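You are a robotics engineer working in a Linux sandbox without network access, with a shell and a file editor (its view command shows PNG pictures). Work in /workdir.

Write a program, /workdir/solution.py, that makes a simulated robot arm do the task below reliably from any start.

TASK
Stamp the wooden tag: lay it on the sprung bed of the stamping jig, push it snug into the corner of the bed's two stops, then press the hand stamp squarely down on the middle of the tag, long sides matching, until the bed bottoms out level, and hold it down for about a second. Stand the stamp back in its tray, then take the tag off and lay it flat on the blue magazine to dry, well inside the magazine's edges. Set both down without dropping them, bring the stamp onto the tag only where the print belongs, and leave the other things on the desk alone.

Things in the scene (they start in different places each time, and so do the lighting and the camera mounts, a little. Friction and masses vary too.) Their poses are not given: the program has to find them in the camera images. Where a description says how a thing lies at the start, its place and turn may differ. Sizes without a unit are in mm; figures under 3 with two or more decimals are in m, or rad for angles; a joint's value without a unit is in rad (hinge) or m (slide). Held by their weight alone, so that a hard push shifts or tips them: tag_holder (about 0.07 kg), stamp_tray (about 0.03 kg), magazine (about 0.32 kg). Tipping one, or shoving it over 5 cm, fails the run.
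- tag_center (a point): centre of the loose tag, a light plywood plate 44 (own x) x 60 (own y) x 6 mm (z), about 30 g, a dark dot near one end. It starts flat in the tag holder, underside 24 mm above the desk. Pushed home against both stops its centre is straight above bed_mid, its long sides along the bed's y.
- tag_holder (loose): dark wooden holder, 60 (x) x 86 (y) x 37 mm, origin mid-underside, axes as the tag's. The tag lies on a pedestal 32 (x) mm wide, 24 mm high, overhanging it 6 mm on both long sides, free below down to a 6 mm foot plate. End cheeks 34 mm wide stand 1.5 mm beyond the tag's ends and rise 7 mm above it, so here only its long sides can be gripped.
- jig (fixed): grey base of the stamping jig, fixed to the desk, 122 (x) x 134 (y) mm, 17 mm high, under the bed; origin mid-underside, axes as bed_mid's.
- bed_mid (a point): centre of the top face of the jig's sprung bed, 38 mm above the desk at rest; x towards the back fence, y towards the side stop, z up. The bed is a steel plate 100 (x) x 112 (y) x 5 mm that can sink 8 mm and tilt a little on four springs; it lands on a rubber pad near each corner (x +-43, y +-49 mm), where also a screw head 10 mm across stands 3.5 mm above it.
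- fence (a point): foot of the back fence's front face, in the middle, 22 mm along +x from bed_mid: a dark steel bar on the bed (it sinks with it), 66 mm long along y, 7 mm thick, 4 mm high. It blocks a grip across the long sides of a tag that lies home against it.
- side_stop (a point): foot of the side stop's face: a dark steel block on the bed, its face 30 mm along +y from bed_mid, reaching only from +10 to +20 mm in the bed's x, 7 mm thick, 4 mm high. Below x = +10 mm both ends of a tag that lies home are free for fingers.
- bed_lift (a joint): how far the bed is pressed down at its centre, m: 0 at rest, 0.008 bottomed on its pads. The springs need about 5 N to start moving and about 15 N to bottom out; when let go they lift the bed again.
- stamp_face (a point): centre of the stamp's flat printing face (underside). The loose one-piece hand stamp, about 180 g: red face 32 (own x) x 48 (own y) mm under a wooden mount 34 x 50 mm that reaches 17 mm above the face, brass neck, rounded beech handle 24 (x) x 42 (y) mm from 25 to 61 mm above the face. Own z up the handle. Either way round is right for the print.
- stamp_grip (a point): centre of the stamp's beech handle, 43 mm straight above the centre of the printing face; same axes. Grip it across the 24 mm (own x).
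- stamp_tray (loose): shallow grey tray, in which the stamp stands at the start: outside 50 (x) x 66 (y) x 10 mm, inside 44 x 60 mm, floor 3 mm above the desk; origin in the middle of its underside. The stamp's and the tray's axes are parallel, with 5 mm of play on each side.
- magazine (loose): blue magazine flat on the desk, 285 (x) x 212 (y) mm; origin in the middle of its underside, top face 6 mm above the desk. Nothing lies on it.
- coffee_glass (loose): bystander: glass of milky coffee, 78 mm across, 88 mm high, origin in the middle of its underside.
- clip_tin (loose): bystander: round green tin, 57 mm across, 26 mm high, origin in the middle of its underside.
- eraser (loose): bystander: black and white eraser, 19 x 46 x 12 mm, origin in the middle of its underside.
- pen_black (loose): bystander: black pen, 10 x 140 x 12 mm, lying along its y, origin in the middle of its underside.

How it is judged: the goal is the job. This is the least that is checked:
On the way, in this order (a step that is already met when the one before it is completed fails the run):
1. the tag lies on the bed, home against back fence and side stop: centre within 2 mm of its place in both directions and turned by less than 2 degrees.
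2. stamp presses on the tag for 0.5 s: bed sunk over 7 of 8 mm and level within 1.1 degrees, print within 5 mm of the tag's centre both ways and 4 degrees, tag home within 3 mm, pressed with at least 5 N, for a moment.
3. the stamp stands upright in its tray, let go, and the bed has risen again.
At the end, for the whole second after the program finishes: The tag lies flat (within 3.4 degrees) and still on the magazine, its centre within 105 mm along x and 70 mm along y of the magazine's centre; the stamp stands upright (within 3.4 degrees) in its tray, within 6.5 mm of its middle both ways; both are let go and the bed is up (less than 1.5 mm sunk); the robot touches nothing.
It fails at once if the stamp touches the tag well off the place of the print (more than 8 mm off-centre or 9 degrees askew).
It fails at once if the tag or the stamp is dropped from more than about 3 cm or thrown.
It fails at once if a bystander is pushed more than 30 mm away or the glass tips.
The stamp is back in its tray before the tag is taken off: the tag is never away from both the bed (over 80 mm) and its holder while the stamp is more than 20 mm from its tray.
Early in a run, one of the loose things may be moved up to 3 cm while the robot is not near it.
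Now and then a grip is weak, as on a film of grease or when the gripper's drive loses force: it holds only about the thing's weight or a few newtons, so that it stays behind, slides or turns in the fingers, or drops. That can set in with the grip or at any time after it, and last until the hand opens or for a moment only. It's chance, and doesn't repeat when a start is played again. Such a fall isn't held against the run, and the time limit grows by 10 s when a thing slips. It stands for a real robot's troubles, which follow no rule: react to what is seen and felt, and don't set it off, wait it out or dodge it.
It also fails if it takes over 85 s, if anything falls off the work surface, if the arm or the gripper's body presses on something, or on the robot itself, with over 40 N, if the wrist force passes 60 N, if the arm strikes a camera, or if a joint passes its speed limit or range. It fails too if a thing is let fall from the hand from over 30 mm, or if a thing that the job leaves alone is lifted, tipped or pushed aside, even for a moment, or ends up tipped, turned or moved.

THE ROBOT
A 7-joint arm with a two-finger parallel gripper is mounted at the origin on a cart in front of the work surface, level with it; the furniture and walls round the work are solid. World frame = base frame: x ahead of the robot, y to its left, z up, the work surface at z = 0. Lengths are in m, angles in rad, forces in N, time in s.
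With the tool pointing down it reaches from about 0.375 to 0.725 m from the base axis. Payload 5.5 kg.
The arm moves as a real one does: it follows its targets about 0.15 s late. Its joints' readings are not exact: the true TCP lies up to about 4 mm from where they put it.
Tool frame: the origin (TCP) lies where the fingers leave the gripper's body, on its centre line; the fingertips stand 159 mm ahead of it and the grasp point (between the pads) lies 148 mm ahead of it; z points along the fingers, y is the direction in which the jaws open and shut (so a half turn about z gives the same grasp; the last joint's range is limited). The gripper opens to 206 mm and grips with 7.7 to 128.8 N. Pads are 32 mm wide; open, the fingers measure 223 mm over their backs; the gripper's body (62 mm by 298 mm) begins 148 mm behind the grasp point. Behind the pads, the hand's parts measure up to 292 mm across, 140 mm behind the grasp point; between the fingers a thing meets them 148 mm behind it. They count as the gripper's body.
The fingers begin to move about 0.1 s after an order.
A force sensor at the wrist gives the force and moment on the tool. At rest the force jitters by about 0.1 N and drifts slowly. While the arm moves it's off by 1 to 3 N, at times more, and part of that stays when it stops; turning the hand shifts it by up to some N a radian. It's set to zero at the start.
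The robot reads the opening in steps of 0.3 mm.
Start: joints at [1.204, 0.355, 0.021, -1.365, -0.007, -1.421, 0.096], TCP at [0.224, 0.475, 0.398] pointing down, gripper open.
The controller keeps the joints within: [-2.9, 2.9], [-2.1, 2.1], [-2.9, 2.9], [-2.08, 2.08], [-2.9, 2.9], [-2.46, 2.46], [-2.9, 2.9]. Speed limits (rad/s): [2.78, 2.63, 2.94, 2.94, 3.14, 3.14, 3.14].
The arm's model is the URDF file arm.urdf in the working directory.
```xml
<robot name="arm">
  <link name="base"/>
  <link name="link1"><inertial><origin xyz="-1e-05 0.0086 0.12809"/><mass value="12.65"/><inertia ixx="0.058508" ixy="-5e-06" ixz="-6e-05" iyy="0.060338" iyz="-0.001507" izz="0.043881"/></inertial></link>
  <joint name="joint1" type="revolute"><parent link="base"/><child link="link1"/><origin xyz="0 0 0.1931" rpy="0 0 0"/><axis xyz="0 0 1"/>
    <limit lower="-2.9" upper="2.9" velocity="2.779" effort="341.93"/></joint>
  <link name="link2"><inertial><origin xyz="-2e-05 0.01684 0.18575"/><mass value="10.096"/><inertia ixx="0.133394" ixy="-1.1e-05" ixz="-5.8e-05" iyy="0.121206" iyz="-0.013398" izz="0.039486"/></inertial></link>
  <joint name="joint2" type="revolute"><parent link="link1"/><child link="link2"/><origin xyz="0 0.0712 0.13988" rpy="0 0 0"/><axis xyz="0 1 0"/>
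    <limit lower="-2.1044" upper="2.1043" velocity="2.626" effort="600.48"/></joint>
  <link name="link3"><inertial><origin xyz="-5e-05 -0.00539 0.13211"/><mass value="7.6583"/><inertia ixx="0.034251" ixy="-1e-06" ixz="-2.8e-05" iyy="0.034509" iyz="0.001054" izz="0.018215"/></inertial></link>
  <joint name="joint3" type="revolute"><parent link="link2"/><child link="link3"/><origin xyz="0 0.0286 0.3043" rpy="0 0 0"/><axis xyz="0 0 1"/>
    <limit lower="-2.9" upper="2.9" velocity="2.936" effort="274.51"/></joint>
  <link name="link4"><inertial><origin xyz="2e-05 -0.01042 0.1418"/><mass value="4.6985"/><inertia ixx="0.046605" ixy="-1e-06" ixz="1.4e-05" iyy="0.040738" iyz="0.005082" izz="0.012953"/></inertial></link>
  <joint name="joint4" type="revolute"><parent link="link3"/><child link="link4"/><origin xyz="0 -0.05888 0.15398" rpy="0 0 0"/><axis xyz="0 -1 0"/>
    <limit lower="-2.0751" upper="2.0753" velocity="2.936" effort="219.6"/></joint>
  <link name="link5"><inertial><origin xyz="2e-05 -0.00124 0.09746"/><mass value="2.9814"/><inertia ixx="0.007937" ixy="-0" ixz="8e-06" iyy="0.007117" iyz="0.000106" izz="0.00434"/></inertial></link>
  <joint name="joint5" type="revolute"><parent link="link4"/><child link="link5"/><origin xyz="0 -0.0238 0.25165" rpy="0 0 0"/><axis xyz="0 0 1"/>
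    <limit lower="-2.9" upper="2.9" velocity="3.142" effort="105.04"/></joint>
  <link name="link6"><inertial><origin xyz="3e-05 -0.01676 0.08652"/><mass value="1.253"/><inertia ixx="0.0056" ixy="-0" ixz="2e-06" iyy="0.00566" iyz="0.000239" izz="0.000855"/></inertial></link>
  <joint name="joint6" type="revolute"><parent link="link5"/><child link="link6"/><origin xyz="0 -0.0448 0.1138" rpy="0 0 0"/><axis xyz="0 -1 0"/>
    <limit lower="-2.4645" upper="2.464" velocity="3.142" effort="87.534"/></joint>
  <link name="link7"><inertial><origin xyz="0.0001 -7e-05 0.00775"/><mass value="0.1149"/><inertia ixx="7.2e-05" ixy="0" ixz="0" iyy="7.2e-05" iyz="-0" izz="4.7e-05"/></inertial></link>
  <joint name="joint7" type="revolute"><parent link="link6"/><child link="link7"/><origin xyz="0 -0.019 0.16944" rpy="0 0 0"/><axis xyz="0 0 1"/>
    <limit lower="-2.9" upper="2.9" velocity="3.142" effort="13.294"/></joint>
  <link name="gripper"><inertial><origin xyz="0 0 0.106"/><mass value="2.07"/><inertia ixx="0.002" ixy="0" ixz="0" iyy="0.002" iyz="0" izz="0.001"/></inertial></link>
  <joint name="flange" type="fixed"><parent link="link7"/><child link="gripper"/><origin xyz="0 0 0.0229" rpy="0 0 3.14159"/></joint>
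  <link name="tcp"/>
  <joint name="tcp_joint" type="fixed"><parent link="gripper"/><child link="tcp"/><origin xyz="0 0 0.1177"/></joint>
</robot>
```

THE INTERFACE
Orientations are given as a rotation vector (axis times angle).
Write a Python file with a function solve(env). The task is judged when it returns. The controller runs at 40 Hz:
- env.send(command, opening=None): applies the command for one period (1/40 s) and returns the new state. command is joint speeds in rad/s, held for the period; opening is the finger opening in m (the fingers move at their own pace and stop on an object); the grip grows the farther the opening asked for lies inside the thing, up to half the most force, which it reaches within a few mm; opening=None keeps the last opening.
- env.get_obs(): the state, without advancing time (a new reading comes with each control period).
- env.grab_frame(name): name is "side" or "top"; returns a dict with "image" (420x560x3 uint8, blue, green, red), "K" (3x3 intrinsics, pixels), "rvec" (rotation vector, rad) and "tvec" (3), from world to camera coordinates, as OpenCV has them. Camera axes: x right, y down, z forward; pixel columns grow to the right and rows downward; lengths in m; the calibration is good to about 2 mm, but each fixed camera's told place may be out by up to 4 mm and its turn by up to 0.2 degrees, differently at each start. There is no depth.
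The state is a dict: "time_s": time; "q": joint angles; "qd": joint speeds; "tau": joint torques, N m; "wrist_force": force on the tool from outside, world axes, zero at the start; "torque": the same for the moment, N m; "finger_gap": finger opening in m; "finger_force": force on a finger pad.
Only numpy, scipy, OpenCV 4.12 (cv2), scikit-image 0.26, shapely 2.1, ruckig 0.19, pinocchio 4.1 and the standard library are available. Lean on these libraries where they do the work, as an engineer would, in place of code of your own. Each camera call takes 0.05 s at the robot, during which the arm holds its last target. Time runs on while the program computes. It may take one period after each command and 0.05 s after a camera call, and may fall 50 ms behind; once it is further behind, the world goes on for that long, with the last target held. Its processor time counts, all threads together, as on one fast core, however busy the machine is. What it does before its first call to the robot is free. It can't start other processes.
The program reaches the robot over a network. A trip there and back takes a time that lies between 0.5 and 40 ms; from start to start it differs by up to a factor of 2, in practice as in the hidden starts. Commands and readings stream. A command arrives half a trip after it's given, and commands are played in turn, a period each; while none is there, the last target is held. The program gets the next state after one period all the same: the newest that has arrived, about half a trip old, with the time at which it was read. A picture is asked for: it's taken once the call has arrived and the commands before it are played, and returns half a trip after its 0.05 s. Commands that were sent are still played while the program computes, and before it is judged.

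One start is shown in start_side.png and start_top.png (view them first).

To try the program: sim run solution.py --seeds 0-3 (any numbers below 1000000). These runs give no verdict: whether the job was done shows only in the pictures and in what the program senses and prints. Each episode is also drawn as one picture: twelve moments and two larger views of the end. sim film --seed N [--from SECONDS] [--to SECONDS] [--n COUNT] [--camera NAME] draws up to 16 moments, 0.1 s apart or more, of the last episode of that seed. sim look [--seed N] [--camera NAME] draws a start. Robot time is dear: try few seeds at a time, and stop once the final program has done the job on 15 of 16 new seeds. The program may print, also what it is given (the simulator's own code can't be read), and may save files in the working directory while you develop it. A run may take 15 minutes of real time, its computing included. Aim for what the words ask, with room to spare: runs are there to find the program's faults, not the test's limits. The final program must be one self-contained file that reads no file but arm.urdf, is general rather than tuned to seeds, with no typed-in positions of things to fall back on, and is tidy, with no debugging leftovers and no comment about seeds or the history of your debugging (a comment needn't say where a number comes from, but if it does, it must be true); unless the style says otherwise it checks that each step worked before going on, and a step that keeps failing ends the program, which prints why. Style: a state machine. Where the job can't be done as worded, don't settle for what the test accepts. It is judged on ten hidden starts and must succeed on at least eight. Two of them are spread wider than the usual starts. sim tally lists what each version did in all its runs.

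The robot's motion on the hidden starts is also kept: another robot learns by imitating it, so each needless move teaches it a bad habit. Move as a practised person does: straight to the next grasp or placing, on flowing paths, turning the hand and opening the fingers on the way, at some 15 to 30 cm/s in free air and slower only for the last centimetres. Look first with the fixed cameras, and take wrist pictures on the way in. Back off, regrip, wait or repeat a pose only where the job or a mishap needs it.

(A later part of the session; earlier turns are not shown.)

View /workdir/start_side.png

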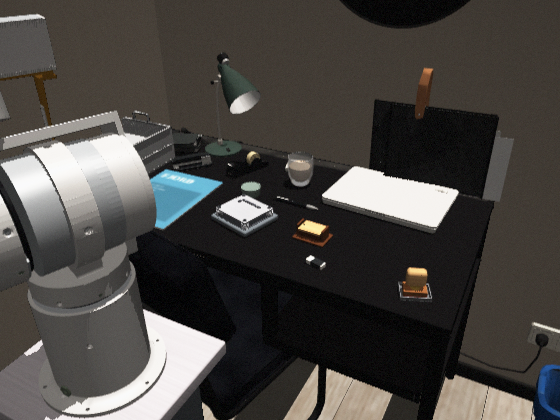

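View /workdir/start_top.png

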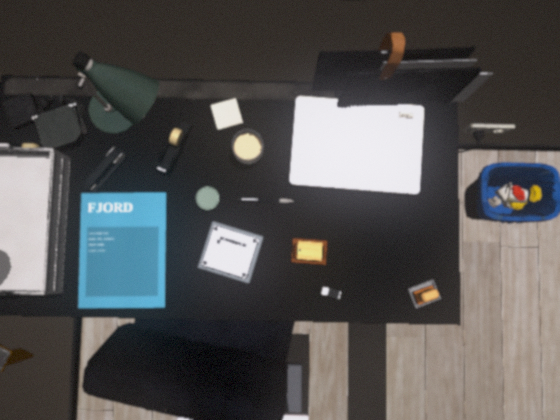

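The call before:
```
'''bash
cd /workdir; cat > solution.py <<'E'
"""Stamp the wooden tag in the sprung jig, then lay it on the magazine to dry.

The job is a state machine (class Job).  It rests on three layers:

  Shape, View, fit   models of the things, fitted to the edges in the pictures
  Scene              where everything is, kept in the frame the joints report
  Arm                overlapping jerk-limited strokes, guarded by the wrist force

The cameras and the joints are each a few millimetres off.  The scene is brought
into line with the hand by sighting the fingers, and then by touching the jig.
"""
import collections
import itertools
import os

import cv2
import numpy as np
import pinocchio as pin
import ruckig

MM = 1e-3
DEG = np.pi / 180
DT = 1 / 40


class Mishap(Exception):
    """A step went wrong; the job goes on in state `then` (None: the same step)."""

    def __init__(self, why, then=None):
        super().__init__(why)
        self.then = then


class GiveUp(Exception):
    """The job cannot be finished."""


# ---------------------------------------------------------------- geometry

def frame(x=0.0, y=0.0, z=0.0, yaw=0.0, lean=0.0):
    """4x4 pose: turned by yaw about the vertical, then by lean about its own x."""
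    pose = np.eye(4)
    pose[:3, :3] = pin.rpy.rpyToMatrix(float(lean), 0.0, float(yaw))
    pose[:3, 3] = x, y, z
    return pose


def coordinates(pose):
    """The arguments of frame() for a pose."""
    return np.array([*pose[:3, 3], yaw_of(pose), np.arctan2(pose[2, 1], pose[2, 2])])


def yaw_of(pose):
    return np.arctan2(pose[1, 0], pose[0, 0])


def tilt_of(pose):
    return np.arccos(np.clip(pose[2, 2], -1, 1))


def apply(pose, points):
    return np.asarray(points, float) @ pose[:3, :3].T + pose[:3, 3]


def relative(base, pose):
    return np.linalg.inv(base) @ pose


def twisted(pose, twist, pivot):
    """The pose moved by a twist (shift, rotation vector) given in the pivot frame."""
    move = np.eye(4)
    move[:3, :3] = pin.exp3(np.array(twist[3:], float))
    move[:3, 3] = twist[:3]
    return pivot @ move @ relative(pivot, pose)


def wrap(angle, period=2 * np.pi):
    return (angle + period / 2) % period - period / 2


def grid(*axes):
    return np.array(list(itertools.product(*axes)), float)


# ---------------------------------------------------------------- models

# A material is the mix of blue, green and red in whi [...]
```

```text
0 0.09 [10.6  1.2  0. ] {'jig': [456, 60, 7], 'tag': [516, -418, 10], 'stamp': [501, -249, -24], 'tray': [502, -246, -24], 'magazine': [536, 276, -87], 'glass': [747, -6, 0]}
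1 0.08 [-1.3  7.7  0. ] {'jig': [493, -48, 9], 'tag': [499, -216, -44], 'stamp': [426, -365, 2], 'tray': [424, -361, -1], 'magazine': [546, 232, -85], 'glass': [872, 60, 0]}
2 0.08 [-1.7 -5.5  0. ] {'jig': [508, -85, -10], 'tag': [501, -458, -2], 'stamp': [499, -290, -21], 'tray': [501, -292, -22], 'magazine': [545, 301, -84], 'glass': [878, 56, 0]}
3 0.07 [-1.3 -3.6  0. ] {'jig': [494, -56, 6], 'tag': [487, -474, -19], 'stamp': [597, -239, 7], 'tray': [599, -237, 11], 'magazine': [548, 289, -85], 'glass': [795, -33, 0]}
4 0.09 [0.3 4.  0. ] {'jig': [532, -28, 15], 'tag': [423, -381, -8], 'stamp': [598, -304, 17], 'tray': [597, -301, 17], 'magazine': [545, 256, -87], 'glass': [786, -36, 0]}
5 0.07 [-3.9 -2.2  0. ] {'jig': [529, 94, -7], 'tag': [555, -436, 3], 'stamp': [598, -182, 19], 'tray': [600, -183, 17], 'magazine': [533, 300, 89], 'glass': [810, -32, 0]}
Traceback (most recent call last):
  File "/workdir/dev/t4.py", line 6, in <module>
    sc.survey(View(d['top'][0],np.zeros(3)),View(d['side'][0],np.zeros(3)))
    ~~~~~~~~~^^^^^^^^^^^^^^^^^^^^^^^^^^^^^^^^^^^^^^^^^^^^^^^^^^^^^^^^^^^^^^
  File "/workdir/solution.py", line 373, in survey
    self.require("jig", best_fit([top], SHAPES["jig"], [
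    ~~~~~~~~~~~~^^^^^^^^^^^^^^^^^^^^^^^^^^^^^^^^^^^^^^^^
  File "/workdir/solution.py", line 411, in require
    raise Mishap(f"the {name} is not to be seen")
solution.Mishap: the jig is not to be seen
```

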